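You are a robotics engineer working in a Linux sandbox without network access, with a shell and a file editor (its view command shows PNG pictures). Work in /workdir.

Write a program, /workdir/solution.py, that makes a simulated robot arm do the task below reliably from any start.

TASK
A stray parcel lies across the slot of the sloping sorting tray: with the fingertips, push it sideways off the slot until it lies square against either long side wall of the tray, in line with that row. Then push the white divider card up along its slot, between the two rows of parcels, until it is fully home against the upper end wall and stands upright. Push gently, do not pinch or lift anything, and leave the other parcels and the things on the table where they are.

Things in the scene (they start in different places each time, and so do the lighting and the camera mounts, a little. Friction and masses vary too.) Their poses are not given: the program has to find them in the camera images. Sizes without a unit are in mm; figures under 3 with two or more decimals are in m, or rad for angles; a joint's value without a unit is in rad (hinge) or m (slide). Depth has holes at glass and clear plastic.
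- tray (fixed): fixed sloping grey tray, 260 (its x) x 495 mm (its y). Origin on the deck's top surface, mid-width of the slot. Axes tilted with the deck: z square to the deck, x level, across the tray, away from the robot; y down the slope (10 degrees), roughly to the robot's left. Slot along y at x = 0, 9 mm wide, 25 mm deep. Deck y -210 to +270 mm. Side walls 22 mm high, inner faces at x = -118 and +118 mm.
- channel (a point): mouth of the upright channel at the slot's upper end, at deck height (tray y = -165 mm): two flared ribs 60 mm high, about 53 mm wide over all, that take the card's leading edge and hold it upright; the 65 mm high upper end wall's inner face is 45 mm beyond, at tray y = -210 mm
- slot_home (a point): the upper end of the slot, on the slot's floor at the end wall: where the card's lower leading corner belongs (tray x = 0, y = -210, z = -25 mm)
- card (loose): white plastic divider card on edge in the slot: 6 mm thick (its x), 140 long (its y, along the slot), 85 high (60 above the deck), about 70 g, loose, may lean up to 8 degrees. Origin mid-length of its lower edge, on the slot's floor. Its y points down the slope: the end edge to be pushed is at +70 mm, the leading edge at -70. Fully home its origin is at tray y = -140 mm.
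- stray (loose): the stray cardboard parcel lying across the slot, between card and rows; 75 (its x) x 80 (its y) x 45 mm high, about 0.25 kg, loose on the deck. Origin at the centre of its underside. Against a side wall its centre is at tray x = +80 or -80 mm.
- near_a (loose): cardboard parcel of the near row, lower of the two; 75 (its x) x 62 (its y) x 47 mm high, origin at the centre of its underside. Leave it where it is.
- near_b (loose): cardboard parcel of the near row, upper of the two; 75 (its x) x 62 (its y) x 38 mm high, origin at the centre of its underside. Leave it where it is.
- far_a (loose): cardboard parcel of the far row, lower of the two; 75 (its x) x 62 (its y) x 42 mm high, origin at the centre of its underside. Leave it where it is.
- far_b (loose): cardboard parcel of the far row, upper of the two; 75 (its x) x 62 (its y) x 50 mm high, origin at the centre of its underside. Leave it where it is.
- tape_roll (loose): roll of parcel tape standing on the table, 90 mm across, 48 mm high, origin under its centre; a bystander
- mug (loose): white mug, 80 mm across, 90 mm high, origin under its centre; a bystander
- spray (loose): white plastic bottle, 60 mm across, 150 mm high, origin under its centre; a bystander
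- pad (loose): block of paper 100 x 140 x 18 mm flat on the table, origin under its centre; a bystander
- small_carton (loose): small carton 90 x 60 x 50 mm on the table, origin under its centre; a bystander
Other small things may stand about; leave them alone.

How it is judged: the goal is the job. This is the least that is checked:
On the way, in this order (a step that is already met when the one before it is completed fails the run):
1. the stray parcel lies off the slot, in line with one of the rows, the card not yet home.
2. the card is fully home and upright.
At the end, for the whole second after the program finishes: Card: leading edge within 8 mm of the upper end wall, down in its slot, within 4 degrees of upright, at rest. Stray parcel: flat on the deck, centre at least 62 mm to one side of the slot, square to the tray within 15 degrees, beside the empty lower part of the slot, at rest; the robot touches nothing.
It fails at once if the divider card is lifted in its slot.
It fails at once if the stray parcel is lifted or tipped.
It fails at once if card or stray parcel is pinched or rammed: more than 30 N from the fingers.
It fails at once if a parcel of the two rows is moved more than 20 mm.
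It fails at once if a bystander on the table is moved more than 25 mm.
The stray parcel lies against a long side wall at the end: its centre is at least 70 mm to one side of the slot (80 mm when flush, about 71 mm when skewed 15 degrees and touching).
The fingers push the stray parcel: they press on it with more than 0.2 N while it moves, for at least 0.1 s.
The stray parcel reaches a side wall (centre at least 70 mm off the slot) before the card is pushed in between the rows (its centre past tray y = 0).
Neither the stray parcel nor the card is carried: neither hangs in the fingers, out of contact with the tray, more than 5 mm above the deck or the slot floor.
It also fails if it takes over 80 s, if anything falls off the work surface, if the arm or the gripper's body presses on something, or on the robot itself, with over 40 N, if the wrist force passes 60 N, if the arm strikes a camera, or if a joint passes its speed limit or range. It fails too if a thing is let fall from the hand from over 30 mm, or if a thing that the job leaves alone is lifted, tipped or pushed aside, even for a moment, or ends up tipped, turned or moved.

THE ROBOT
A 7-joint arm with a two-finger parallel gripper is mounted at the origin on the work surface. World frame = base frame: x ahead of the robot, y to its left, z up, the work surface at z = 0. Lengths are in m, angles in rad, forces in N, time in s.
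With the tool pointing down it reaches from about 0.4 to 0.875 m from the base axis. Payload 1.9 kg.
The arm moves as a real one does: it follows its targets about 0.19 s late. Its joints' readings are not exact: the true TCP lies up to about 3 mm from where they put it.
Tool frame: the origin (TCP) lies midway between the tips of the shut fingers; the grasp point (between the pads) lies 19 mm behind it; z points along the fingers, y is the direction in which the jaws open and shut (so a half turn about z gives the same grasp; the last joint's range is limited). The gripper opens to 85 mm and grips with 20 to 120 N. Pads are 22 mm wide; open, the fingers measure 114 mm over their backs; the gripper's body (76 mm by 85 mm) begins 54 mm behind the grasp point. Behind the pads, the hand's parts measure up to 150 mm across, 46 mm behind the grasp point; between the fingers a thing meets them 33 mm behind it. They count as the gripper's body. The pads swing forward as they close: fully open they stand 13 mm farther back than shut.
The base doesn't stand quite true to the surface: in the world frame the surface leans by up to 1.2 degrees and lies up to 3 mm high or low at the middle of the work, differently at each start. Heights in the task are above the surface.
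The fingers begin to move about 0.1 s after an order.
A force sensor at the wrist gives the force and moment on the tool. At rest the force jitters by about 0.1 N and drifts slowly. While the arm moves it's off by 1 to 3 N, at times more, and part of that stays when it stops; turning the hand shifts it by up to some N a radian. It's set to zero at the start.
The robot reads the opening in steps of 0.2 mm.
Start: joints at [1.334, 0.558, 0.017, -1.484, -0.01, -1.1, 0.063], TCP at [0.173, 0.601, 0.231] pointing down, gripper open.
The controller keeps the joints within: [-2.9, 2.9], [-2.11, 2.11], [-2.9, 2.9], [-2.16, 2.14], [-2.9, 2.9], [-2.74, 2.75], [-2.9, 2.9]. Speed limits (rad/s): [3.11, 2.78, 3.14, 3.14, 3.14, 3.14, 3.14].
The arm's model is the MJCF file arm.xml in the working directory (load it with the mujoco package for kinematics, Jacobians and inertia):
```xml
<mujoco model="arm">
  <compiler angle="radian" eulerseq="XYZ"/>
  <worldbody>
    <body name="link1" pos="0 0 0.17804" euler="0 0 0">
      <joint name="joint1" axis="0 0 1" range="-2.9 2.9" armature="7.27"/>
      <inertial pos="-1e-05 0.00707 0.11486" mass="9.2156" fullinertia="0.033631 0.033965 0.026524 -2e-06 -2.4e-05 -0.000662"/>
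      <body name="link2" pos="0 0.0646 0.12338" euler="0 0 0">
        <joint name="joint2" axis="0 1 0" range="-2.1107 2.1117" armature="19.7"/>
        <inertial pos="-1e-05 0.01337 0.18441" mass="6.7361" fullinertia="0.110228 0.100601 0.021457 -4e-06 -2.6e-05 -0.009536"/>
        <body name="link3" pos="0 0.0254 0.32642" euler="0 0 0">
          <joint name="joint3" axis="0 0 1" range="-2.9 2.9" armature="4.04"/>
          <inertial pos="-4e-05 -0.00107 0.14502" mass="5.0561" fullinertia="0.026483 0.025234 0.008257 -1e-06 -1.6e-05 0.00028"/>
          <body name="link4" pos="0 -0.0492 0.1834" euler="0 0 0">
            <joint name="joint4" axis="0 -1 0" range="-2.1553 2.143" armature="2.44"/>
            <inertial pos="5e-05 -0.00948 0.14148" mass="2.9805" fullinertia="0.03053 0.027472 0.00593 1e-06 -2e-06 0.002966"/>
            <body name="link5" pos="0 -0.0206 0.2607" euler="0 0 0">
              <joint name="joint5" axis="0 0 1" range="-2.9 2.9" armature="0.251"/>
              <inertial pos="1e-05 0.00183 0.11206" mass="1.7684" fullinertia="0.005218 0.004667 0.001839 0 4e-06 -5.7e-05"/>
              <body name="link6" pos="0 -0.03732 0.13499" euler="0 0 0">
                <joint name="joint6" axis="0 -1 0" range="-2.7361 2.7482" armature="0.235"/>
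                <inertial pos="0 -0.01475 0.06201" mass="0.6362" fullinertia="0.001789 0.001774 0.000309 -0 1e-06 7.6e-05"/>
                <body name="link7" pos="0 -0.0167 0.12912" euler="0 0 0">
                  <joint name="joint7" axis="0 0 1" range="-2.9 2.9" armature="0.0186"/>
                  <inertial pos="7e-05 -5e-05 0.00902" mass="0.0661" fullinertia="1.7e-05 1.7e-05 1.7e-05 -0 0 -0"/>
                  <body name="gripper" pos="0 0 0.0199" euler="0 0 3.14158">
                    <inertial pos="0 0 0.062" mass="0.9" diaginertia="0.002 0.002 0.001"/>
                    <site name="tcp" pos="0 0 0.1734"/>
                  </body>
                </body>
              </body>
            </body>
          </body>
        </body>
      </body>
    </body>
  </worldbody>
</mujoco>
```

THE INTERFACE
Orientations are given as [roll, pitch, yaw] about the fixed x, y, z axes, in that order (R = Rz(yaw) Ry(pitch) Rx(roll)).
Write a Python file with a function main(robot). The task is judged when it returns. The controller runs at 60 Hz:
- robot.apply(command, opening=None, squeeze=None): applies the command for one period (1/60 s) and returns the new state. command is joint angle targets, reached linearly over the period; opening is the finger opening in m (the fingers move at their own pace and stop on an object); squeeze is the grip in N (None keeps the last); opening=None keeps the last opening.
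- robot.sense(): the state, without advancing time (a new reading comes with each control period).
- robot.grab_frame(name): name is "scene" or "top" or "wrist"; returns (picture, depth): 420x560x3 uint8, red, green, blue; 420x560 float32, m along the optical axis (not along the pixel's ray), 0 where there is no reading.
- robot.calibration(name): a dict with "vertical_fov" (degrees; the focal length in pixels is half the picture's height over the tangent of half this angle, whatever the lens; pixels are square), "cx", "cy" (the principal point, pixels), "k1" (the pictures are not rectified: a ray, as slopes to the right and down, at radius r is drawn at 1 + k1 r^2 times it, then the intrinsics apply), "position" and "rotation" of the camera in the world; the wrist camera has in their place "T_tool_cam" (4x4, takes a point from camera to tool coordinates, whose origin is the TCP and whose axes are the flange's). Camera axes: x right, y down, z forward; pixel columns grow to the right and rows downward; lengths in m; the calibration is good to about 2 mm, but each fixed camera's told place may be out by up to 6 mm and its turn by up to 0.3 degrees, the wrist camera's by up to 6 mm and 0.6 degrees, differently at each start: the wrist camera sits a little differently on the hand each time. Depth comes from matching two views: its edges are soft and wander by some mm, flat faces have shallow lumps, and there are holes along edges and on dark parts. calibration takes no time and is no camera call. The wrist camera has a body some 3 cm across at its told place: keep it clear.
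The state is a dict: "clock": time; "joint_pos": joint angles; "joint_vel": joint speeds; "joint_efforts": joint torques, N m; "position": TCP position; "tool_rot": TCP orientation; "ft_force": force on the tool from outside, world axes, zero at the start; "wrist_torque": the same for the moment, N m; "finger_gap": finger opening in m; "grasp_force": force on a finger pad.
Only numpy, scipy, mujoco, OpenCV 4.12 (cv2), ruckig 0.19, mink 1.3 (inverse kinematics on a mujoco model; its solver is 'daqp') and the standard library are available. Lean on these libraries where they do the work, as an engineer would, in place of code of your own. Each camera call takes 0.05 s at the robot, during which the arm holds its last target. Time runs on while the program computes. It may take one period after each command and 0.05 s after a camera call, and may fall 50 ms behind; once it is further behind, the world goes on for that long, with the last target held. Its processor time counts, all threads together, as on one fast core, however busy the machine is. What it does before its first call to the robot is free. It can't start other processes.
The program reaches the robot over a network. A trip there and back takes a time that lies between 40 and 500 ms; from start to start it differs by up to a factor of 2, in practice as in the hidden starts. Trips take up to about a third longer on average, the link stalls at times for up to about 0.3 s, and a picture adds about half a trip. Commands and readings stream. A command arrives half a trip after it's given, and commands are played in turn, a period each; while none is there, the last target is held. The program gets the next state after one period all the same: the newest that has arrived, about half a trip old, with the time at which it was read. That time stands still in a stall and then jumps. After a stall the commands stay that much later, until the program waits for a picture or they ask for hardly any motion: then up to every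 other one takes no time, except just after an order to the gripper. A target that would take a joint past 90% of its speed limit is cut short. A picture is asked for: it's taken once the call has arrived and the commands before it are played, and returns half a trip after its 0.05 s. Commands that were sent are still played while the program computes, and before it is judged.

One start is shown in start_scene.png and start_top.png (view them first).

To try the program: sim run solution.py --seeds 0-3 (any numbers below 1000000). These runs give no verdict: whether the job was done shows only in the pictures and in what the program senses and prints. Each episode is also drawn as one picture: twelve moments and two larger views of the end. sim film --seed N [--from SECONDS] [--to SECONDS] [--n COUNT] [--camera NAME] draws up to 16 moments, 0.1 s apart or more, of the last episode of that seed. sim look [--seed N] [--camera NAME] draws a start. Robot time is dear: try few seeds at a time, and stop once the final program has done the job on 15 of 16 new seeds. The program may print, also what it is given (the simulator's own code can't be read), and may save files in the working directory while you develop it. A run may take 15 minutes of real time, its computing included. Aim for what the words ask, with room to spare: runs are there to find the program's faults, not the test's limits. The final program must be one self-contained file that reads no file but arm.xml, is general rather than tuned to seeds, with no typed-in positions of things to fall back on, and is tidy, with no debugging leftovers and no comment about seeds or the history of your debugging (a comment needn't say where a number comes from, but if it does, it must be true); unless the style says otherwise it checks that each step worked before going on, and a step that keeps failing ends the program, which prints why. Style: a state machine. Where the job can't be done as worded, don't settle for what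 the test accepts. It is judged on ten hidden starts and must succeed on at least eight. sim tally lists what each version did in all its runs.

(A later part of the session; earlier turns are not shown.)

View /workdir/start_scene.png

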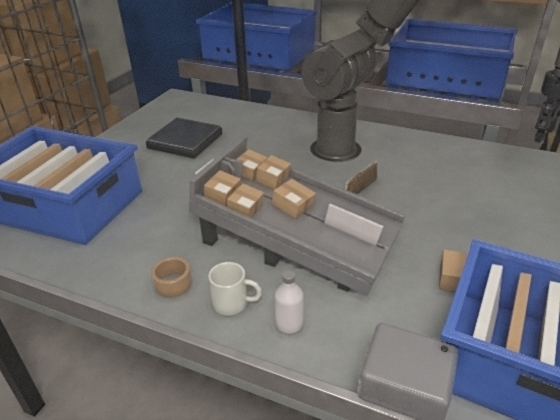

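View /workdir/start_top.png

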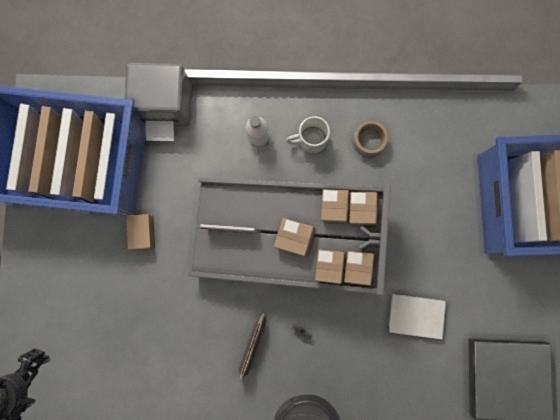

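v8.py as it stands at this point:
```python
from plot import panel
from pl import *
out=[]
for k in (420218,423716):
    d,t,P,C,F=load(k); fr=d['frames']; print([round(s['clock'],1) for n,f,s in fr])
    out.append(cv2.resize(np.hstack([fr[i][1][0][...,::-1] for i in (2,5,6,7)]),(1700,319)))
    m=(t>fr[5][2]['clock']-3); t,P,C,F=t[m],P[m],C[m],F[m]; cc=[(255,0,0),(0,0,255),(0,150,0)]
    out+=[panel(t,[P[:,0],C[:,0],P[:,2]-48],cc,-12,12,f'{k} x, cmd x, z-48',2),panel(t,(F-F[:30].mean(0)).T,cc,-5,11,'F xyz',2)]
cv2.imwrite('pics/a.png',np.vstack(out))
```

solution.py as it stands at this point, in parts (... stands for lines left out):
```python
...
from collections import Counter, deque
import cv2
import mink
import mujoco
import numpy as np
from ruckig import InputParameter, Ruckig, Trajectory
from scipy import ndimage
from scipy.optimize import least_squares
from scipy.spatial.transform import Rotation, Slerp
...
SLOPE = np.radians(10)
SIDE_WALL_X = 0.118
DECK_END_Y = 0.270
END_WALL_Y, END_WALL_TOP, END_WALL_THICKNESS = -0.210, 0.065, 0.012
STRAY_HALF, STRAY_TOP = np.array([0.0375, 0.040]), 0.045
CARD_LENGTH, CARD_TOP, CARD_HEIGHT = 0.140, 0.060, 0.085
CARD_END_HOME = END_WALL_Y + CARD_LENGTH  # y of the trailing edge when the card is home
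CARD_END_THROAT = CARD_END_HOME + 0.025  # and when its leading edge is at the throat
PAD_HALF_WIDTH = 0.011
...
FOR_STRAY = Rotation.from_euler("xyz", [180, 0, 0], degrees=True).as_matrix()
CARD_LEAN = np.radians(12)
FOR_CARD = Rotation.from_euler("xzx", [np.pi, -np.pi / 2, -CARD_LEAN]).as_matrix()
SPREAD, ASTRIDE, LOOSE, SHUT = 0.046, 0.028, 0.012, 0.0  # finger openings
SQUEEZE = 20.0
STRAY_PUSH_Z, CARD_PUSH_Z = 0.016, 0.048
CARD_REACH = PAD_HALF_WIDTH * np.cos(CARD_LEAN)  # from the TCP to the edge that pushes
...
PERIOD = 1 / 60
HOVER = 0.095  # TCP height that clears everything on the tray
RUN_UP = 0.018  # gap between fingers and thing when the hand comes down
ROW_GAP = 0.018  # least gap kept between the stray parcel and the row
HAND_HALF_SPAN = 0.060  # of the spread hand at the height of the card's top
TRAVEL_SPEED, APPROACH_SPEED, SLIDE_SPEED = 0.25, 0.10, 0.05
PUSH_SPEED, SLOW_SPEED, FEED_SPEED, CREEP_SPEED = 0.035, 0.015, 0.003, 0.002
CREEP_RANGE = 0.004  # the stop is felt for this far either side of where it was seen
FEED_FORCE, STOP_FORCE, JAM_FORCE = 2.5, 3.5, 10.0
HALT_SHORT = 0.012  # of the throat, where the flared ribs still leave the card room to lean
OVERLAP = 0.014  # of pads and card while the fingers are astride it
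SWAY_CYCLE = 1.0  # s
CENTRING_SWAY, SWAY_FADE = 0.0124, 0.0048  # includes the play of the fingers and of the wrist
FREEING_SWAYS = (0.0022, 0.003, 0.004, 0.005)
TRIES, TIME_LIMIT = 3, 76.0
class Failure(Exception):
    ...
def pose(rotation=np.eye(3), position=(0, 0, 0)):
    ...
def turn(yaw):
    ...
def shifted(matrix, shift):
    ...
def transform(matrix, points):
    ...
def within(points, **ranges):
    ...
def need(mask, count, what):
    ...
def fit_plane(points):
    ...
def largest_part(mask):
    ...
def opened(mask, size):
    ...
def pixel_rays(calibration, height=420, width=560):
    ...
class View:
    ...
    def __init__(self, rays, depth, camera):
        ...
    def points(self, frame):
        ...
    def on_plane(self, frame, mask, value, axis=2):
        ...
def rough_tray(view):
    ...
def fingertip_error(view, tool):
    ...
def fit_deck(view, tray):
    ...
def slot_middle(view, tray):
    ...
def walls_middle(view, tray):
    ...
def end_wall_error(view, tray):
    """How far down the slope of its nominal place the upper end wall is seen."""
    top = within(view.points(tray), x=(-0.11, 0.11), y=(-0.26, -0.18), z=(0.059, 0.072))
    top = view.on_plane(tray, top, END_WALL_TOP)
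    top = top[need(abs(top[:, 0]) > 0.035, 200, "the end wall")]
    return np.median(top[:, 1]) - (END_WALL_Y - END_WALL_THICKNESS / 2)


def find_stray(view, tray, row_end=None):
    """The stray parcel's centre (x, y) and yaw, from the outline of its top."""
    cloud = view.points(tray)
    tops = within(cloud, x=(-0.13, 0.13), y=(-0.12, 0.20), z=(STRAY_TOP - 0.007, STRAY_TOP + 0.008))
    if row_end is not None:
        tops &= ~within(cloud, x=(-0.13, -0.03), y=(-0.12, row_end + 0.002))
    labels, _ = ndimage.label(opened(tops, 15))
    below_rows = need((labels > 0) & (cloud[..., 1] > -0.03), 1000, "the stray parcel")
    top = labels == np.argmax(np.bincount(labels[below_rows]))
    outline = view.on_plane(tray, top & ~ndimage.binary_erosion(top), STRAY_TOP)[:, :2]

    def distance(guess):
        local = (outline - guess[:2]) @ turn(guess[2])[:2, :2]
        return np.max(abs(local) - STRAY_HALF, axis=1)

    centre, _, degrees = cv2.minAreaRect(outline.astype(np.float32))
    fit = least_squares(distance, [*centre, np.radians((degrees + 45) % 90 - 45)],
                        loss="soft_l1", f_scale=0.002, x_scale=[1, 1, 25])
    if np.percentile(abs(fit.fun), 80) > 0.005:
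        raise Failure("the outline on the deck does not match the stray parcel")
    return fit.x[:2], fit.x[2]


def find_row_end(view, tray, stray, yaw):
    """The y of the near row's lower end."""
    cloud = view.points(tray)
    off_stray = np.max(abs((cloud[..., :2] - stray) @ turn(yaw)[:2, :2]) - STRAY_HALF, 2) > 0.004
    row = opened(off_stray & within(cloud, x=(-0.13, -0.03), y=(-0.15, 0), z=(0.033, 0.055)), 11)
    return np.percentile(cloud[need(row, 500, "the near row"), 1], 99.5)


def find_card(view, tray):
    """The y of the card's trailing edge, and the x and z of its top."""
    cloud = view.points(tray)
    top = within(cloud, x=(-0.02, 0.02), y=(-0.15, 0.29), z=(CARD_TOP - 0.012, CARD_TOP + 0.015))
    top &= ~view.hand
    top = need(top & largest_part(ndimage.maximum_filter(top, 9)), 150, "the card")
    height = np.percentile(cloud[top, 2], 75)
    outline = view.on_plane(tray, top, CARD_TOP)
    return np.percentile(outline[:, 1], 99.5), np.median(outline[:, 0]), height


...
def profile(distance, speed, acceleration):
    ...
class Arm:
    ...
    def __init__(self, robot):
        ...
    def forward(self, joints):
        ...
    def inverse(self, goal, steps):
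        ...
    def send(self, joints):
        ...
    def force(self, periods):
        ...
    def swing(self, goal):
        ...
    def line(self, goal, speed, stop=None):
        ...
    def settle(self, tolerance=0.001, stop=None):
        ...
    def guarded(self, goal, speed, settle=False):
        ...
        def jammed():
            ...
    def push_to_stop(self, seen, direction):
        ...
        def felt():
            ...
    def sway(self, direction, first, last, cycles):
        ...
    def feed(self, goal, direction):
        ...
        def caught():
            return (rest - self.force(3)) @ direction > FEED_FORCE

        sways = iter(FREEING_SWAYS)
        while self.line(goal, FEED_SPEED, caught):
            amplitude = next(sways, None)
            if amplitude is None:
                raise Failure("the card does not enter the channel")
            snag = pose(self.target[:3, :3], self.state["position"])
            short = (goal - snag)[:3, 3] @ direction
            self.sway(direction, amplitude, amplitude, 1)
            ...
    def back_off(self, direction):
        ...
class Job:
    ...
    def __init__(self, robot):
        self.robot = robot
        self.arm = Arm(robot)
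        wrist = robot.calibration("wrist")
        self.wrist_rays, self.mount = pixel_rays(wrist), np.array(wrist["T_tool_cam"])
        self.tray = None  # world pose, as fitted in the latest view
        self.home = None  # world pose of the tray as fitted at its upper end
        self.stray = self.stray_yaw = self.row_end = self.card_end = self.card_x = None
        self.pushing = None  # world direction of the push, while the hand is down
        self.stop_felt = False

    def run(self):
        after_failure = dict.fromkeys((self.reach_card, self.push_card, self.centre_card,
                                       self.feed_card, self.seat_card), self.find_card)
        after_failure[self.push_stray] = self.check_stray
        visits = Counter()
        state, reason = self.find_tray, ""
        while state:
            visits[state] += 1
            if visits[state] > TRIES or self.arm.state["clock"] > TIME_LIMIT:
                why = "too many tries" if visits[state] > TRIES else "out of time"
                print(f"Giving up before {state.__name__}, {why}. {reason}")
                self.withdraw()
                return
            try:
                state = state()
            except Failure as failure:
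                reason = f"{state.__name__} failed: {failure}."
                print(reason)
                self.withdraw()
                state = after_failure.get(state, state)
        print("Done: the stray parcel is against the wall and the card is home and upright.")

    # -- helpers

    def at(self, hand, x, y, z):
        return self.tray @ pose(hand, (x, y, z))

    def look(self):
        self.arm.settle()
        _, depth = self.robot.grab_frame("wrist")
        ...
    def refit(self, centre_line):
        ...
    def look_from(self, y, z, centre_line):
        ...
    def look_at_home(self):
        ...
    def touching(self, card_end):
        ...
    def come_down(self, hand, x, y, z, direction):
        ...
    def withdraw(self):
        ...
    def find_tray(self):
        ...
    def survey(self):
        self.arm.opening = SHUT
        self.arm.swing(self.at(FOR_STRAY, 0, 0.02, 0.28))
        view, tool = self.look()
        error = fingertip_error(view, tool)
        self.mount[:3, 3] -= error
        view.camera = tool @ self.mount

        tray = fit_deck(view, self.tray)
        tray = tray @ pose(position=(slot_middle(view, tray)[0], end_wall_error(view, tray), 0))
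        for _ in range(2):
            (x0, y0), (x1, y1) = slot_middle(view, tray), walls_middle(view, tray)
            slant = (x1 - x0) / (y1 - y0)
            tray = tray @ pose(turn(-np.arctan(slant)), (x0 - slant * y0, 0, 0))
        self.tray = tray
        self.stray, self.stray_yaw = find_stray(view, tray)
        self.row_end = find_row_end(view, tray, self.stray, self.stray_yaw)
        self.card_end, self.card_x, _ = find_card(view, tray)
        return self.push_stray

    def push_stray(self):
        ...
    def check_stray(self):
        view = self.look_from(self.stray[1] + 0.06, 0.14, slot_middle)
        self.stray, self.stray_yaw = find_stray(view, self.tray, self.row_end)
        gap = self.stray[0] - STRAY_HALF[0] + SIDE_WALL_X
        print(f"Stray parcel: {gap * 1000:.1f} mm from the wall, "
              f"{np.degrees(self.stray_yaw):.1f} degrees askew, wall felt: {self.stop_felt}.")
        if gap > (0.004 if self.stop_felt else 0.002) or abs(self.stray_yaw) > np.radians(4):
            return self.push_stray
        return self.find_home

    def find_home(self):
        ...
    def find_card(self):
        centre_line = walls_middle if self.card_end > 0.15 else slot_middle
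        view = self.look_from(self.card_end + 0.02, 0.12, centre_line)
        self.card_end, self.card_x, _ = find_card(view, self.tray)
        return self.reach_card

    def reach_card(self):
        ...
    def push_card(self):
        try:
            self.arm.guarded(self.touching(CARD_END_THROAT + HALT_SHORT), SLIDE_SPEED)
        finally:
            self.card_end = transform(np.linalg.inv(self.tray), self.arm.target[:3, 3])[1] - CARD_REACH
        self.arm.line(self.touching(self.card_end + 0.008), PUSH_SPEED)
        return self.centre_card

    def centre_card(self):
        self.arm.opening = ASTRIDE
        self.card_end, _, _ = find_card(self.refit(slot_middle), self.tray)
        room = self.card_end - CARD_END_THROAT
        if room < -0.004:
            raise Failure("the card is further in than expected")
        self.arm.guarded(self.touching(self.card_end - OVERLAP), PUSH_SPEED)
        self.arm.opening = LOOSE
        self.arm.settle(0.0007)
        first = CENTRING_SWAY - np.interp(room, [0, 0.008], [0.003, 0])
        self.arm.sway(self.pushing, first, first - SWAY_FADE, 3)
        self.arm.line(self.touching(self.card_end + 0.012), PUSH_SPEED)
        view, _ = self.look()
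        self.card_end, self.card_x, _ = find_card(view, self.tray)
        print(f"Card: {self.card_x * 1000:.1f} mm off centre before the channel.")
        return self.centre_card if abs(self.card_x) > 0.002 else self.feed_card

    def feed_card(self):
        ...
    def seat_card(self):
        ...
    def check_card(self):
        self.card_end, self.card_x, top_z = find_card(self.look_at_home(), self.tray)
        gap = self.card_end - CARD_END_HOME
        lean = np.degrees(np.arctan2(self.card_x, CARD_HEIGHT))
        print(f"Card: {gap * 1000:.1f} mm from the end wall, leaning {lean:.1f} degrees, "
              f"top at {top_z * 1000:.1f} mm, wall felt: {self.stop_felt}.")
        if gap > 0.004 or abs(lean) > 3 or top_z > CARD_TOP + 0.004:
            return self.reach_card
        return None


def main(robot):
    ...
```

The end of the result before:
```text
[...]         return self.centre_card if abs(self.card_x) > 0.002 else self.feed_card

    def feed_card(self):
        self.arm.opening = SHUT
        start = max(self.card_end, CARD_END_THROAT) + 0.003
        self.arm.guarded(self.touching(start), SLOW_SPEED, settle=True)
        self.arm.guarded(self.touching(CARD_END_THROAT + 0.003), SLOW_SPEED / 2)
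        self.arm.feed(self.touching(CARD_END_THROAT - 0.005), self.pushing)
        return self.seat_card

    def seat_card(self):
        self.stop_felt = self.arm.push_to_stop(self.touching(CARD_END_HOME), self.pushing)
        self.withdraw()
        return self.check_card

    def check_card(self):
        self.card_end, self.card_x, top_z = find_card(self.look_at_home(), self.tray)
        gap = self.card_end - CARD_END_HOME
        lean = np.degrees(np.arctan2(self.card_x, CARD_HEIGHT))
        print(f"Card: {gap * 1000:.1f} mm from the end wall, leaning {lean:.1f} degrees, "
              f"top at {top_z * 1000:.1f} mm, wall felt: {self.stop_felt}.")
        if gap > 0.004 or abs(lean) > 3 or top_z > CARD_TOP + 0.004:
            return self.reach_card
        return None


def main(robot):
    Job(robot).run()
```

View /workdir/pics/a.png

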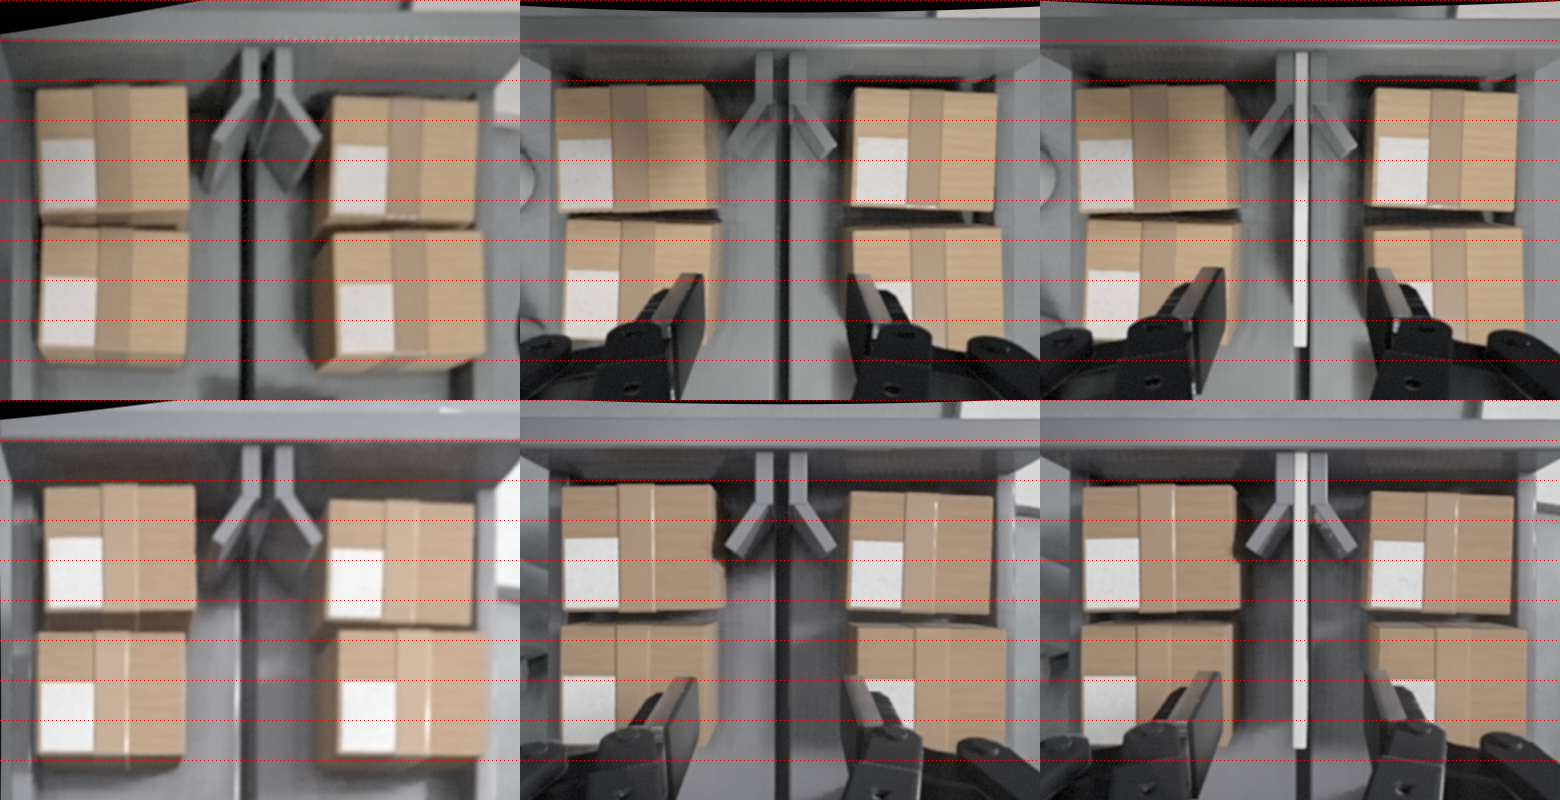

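```bash
cd /workdir; python - <<'E'
import re
s=open('solution.py').read()
def rep(a,b):
    global s
    assert s.count(a)==1,a
    s=s.replace(a,b)
s=s.replace("def find_card(view, tray)","def measure_card(view, tray)").replace("= find_card(","= measure_card(")
s=s.replace("find_stray(","measure_stray(").replace("find_row_end(","measure_row_end(")
rep("0, 0.02, 0.28))","0, 0.02, 0.30))")
rep("        self.stop_felt = False\n","        self.stop_felt = False\n        self.last_note = \"\"\n")
rep('        state, reason = self.find_tray, ""\n','        state = self.find_tray\n')
rep('{why}. {reason}")','{why}. Last seen: {self.last_note}")')
rep('''                reason = f"{state.__name__} failed: {failure}."
                print(reason)
''','''                self.note(f"{state.__name__} failed: {failure}.")
''')
rep('''    def at(self, hand''','''    def note(self, text):
        self.last_note = text
        print(text)

    def at(self, hand''')
rep('''        print(f"Stray parcel: {gap * 1000:.1f} mm from the wall, "
              f"''','''        self.note(f"Stray parcel: {gap * 1000:.1f} mm from the wall, "
                  f"''')
rep('''        print(f"Card: {self.card_x''','''        self.note(f"Card: {self.card_x''')
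rep('''        print(f"Card: {gap * 1000:.1f} mm from the end wall, leaning {lean:.1f} degrees, "
              f"''','''        self.note(f"Card: {gap * 1000:.1f} mm from the end wall, leaning {lean:.1f} degrees, "
                  f"''')
rep('''            self.card_end = transform(np.linalg.inv(self.tray), self.arm.target[:3, 3])[1] - CARD_REACH
''','''            self.card_end = (np.linalg.inv(self.tray) @ self.arm.target)[1, 3] - CARD_REACH
''')
rep('''            snag = pose(self.target[:3, :3], self.state["position"])
            short = (goal - snag)[:3, 3] @ direction
''','''            short = (goal[:3, 3] - self.state["position"]) @ direction
''')
rep('''    def centre_card(self):
''','''    def centre_card(self):
        """Nudge the card from side to side; the gap between the pads stays twice its thickness."""
''')
open('solution.py','w').write(s)
E
sim run solution.py --seeds 100-107
```

```text
seed 100: ran (57.6 s, 0.12 s of it while the program computed)
  peaks (forces smoothed over 0.04 s; joint_speed as a share of its limit): {'wrist_N': 9.37, 'joint_speed': 0.45}
  printed:
    Stray parcel: 1.7 mm from the wall, -0.7 degrees askew, wall felt: True.
    Card: -0.7 mm off centre before the channel.
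    Card: -3.5 mm from the end wall, leaning -1.0 degrees, top at 59.6 mm, wall felt: True.
    Done: the stray parcel is against the wall and the card is home and upright.
seed 101: ran (56.14 s, 0.12 s of it while the program computed)
  peaks (forces smoothed over 0.04 s; joint_speed as a share of its limit): {'wrist_N': 7.98, 'joint_speed': 0.47}
  printed:
    Stray parcel: 1.9 mm from the wall, 0.2 degrees askew, wall felt: True.
    Card: 0.2 mm off centre before the channel.
    Card: -3.1 mm from the end wall, leaning -0.5 degrees, top at 59.5 mm, wall felt: True.
    Done: the stray parcel is against the wall and the card is home and upright.
seed 102: ran (57.55 s, 0.17 s of it while the program computed)
  peaks (forces smoothed over 0.04 s; joint_speed as a share of its limit): {'wrist_N': 7.88, 'joint_speed': 0.46}
  printed:
    Stray parcel: 1.9 mm from the wall, -0.0 degrees askew, wall felt: True.
    Card: -0.1 mm off centre before the channel.
    Card: -3.2 mm from the end wall, leaning -0.3 degrees, top at 59.6 mm, wall felt: True.
    Done: the stray parcel is against the wall and the card is home and upright.
seed 103: ran (55.79 s, 0.11 s of it while the program computed)
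  peaks (forces smoothed over 0.04 s; joint_speed as a share of its limit): {'wrist_N': 6.7, 'joint_speed': 0.47}
  printed:
    Stray parcel: 1.9 mm from the wall, -0.4 degrees askew, wall felt: True.
    Card: -0.3 mm off centre before the channel.
    Card: -2.9 mm from the end wall, leaning -0.2 degrees, top at 59.6 mm, wall felt: True.
    Done: the stray parcel is against the wall and the card is home and upright.
seed 104: ran (55.42 s, 0.11 s of it while the program computed)
  peaks (forces smoothed over 0.04 s; joint_speed as a share of its limit): {'wrist_N': 7.87, 'joint_speed': 0.45}
  printed:
    Stray parcel: 1.1 mm from the wall, 0.0 degrees askew, wall felt: True.
    Card: 0.0 mm off centre before the channel.
    Card: -1.7 mm from the end wall, leaning -0.2 degrees, top at 59.9 mm, wall felt: True.
    Done: the stray parcel is against the wall and the card is home and upright.
seed 105: ran (57.48 s, 0.07 s of it while the program computed)
  peaks (forces smoothed over 0.04 s; joint_speed as a share of its limit): {'wrist_N': 9.87, 'joint_speed': 0.45}
  printed:
    Stray parcel: 1.7 mm from the wall, 0.6 degrees askew, wall felt: True.
    Card: -0.3 mm off centre before the channel.
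    Card: -2.3 mm from the end wall, leaning 0.6 degrees, top at 59.5 mm, wall felt: True.
    Done: the stray parcel is against the wall and the card is home and upright.
seed 106: ran (57.93 s, 0.13 s of it while the program computed)
  peaks (forces smoothed over 0.04 s; joint_speed as a share of its limit): {'wrist_N': 7.37, 'joint_speed': 0.47}
  printed:
    Stray parcel: 1.1 mm from the wall, -0.6 degrees askew, wall felt: True.
    Card: 0.4 mm off centre before the channel.
    Card: -1.9 mm from the end wall, leaning 0.0 degrees, top at 59.6 mm, wall felt: True.
    Done: the stray parcel is against the wall and the card is home and upright.
seed 107: ran (55.43 s, 0.14 s of it while the program computed)
  peaks (forces smoothed over 0.04 s; joint_speed as a share of its limit): {'wrist_N': 6.78, 'joint_speed': 0.47}
  printed:
    Stray parcel: 1.2 mm from the wall, 0.4 degrees askew, wall felt: True.
    Card: -0.1 mm off centre before the channel.
    Card: -1.1 mm from the end wall, leaning 0.0 degrees, top at 59.9 mm, wall felt: True.
    Done: the stray parcel is against the wall and the card is home and upright.
seed 100 drawn, picture: /workdir/pics/film_33_100.png
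seed 101 drawn, picture: /workdir/pics/film_33_101.png
seed 102 drawn, picture: /workdir/pics/film_33_102.png
seed 103 drawn, picture: /workdir/pics/film_33_103.png
seed 104 drawn, picture: /workdir/pics/film_33_104.png
seed 105 drawn, picture: /workdir/pics/film_33_105.png
seed 106 drawn, picture: /workdir/pics/film_33_106.png
seed 107 drawn, picture: /workdir/pics/film_33_107.png
8 run
```

```bash
cd /workdir; sim run solution.py --seeds 108-115; python - <<'E'
import cv2,glob,numpy as np
ims=[]
for s in range(100,116):
    im=cv2.imread(sorted(glob.glob(f'pics/film_*_{s}.png'))[-1]); 
    a=np.hstack([cv2.resize(im[675:,:600],(300,225),interpolation=cv2.INTER_AREA),cv2.resize(im[760:1060,700:1100],(300,225),interpolation=cv2.INTER_AREA)]); cv2.putText(a,str(s),(5,215),0,.6,(0,255,255),2); ims.append(a)
ims+= [ims[0]*0]*2
cv2.imwrite('pics/a.png',np.vstack([np.hstack(ims[i:i+3]) for i in range(0,18,3)]))
E
```

View /workdir/pics/a.png

View /workdir/pics/film_33_105.png

```text
seed 108: ran (55.84 s, 0.12 s of it while the program computed)
  peaks (forces smoothed over 0.04 s; joint_speed as a share of its limit): {'wrist_N': 7.38, 'joint_speed': 0.46}
  printed:
    Stray parcel: 1.2 mm from the wall, -0.4 degrees askew, wall felt: True.
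    Card: -0.5 mm off centre before the channel.
    Card: -2.5 mm from the end wall, leaning 0.1 degrees, top at 59.6 mm, wall felt: True.
    Done: the stray parcel is against the wall and the card is home and upright.
seed 109: ran (55.24 s, 0.22 s of it while the program computed)
  peaks (forces smoothed over 0.04 s; joint_speed as a share of its limit): {'wrist_N': 6.49, 'joint_speed': 0.45}
  printed:
    Stray parcel: 1.8 mm from the wall, -0.2 degrees askew, wall felt: True.
    Card: 0.2 mm off centre before the channel.
    Card: -1.7 mm from the end wall, leaning 0.3 degrees, top at 59.3 mm, wall felt: True.
    Done: the stray parcel is against the wall and the card is home and upright.
seed 110: ran (57.27 s, 0.13 s of it while the program computed)
  peaks (forces smoothed over 0.04 s; joint_speed as a share of its limit): {'wrist_N': 7.02, 'joint_speed': 0.47}
  printed:
    Stray parcel: 0.9 mm from the wall, 0.3 degrees askew, wall felt: True.
    Card: -0.5 mm off centre before the channel.
    Card: -2.1 mm from the end wall, leaning 0.0 degrees, top at 60.0 mm, wall felt: True.
    Done: the stray parcel is against the wall and the card is home and upright.
seed 111: ran (57.11 s, 0.07 s of it while the program computed)
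  peaks (forces smoothed over 0.04 s; joint_speed as a share of its limit): {'wrist_N': 7.4, 'joint_speed': 0.48}
  printed:
    Stray parcel: 1.6 mm from the wall, 0.2 degrees askew, wall felt: True.
    Card: -0.0 mm off centre before the channel.
    Card: -2.8 mm from the end wall, leaning -0.2 degrees, top at 59.8 mm, wall felt: True.
    Done: the stray parcel is against the wall and the card is home and upright.
seed 112: ran (56.01 s, 0.07 s of it while the program computed)
  peaks (forces smoothed over 0.04 s; joint_speed as a share of its limit): {'wrist_N': 8.2, 'joint_speed': 0.45}
  printed:
    Stray parcel: 2.0 mm from the wall, 0.4 degrees askew, wall felt: True.
    Card: -0.3 mm off centre before the channel.
    Card: -2.7 mm from the end wall, leaning 0.1 degrees, top at 59.6 mm, wall felt: True.
    Done: the stray parcel is against the wall and the card is home and upright.
seed 113: ran (55.88 s, 0.07 s of it while the program computed)
  peaks (forces smoothed over 0.04 s; joint_speed as a share of its limit): {'wrist_N': 7.54, 'joint_speed': 0.48}
  printed:
    Stray parcel: 1.4 mm from the wall, -0.4 degrees askew, wall felt: True.
    Card: -0.2 mm off centre before the channel.
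    Card: -3.1 mm from the end wall, leaning -0.1 degrees, top at 59.7 mm, wall felt: True.
    Done: the stray parcel is against the wall and the card is home and upright.
seed 114: ran (59.52 s, 0.07 s of it while the program computed)
  peaks (forces smoothed over 0.04 s; joint_speed as a share of its limit): {'wrist_N': 7.22, 'joint_speed': 0.48}
  printed:
    Stray parcel: 1.5 mm from the wall, 0.1 degrees askew, wall felt: True.
    Card: 0.4 mm off centre before the channel.
    Card: -2.3 mm from the end wall, leaning 0.6 degrees, top at 59.6 mm, wall felt: True.
    Done: the stray parcel is against the wall and the card is home and upright.
seed 115: ran (55.54 s, 0.06 s of it while the program computed)
  peaks (forces smoothed over 0.04 s; joint_speed as a share of its limit): {'wrist_N': 7.31, 'joint_speed': 0.47}
  printed:
    Stray parcel: 0.9 mm from the wall, 0.1 degrees askew, wall felt: False.
    Card: 0.2 mm off centre before the channel.
    Card: -1.1 mm from the end wall, leaning -0.5 degrees, top at 59.9 mm, wall felt: True.
    Done: the stray parcel is against the wall and the card is home and upright.
seed 108 drawn, picture: /workdir/pics/film_41_108.png
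seed 109 drawn, picture: /workdir/pics/film_41_109.png
seed 110 drawn, picture: /workdir/pics/film_41_110.png
seed 111 drawn, picture: /workdir/pics/film_41_111.png
seed 112 drawn, picture: /workdir/pics/film_41_112.png
seed 113 drawn, picture: /workdir/pics/film_41_113.png
seed 114 drawn, picture: /workdir/pics/film_41_114.png
seed 115 drawn, picture: /workdir/pics/film_41_115.png
8 run
```

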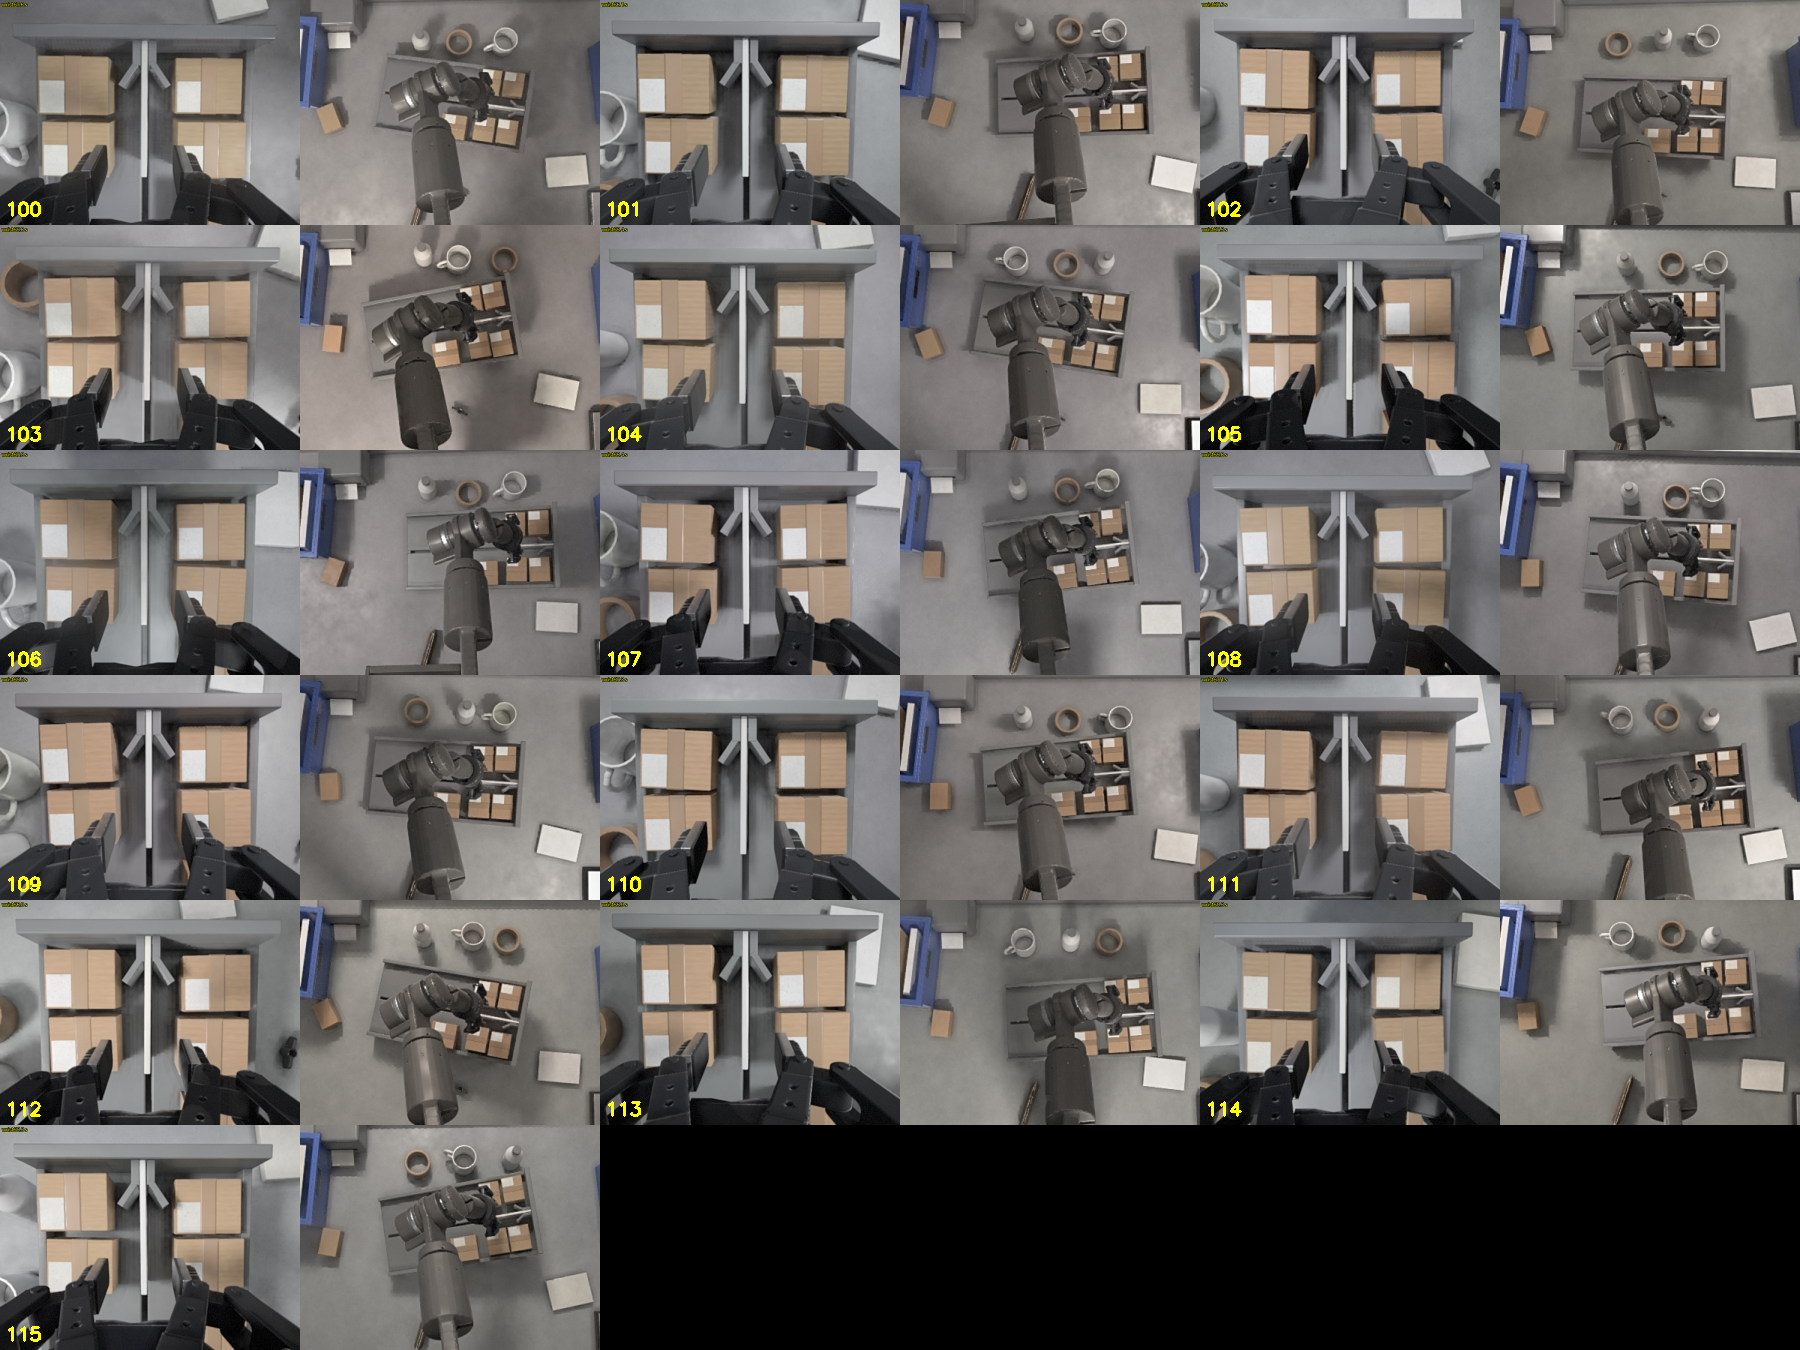

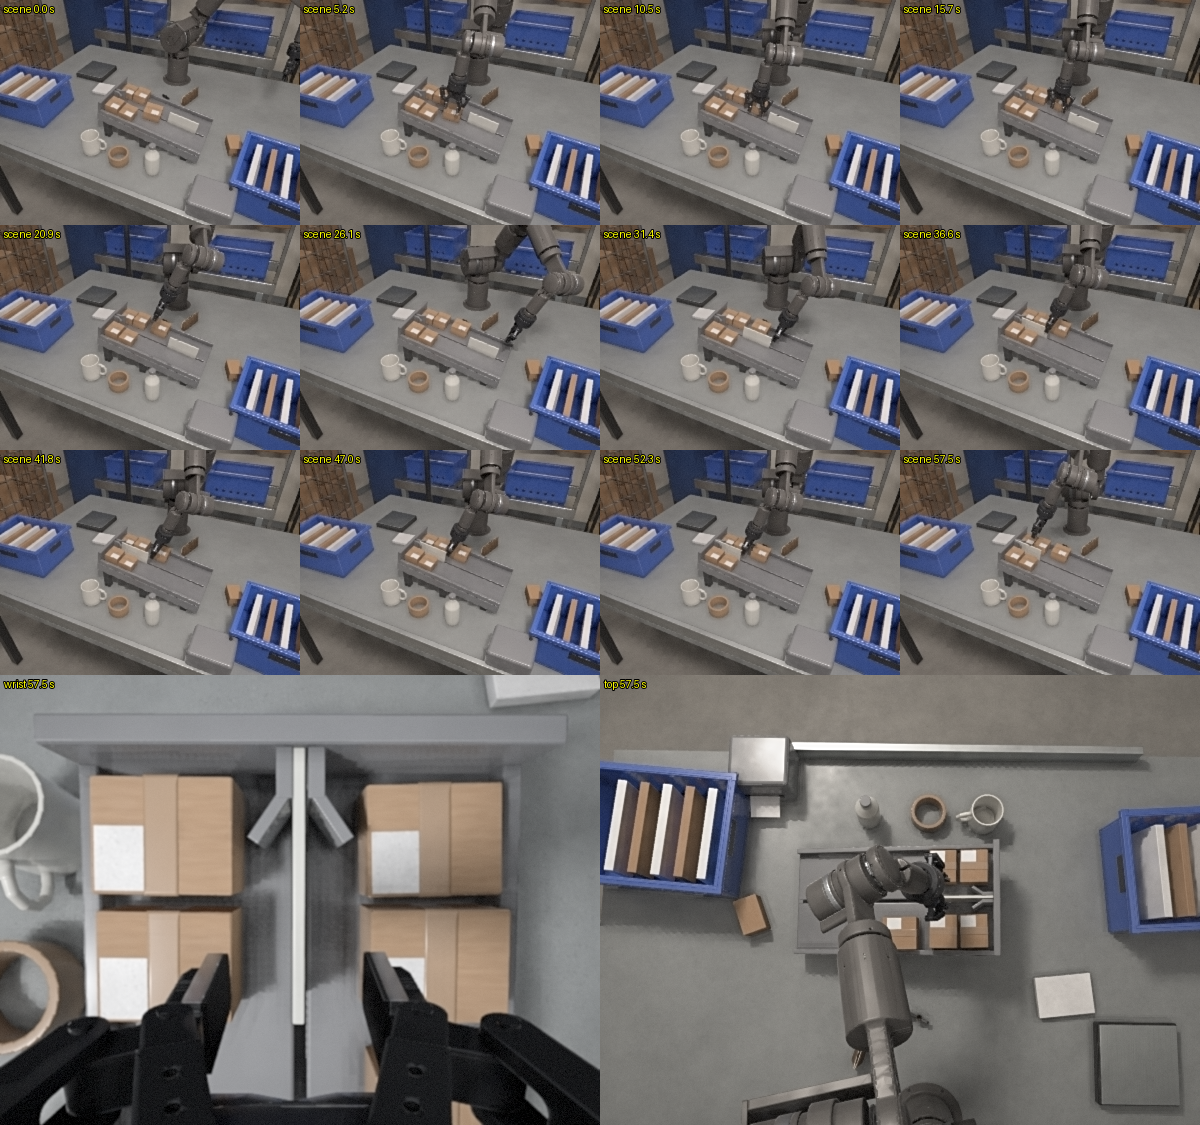

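```bash
cd /workdir; sim tally | tail -25; grep -n -i -E "seed|debug|pickle|open\(" solution.py; wc -l solution.py
```

```text
version 1, grab.py: 6 runs, on seeds 0-5; peak wrist force 0 N, highest fall 0 mm, largest shift of a thing to be left alone 0 mm
version 2, probe.py: 4 runs, on seeds 0-3; peak wrist force 2 N, highest fall 0 mm, largest shift of a thing to be left alone 0 mm
version 3, dev.py: 2 runs, on seeds 0-1; peak wrist force 48 N, highest fall 0 mm, largest shift of a thing to be left alone 0 mm
version 4, dev.py: 2 runs, on seeds 0-1; peak wrist force 10 N, highest fall 0 mm, largest shift of a thing to be left alone 0 mm
version 5, dev.py: 2 runs, on seeds 0-1; peak wrist force 7 N, highest fall 0 mm, largest shift of a thing to be left alone 0 mm
version 6, dev.py: 6 runs, on seeds 2-7; peak wrist force 9 N, highest fall 0 mm, largest shift of a thing to be left alone 0 mm
version 7, dev.py: 3 runs, on seeds 0-2; peak wrist force 10 N, highest fall 0 mm, largest shift of a thing to be left alone 0 mm
version 8, solution.py as it stands: 16 runs, on seeds 100-115; peak wrist force 10 N, highest fall 0 mm, largest shift of a thing to be left alone 0 mm
674 solution.py
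```

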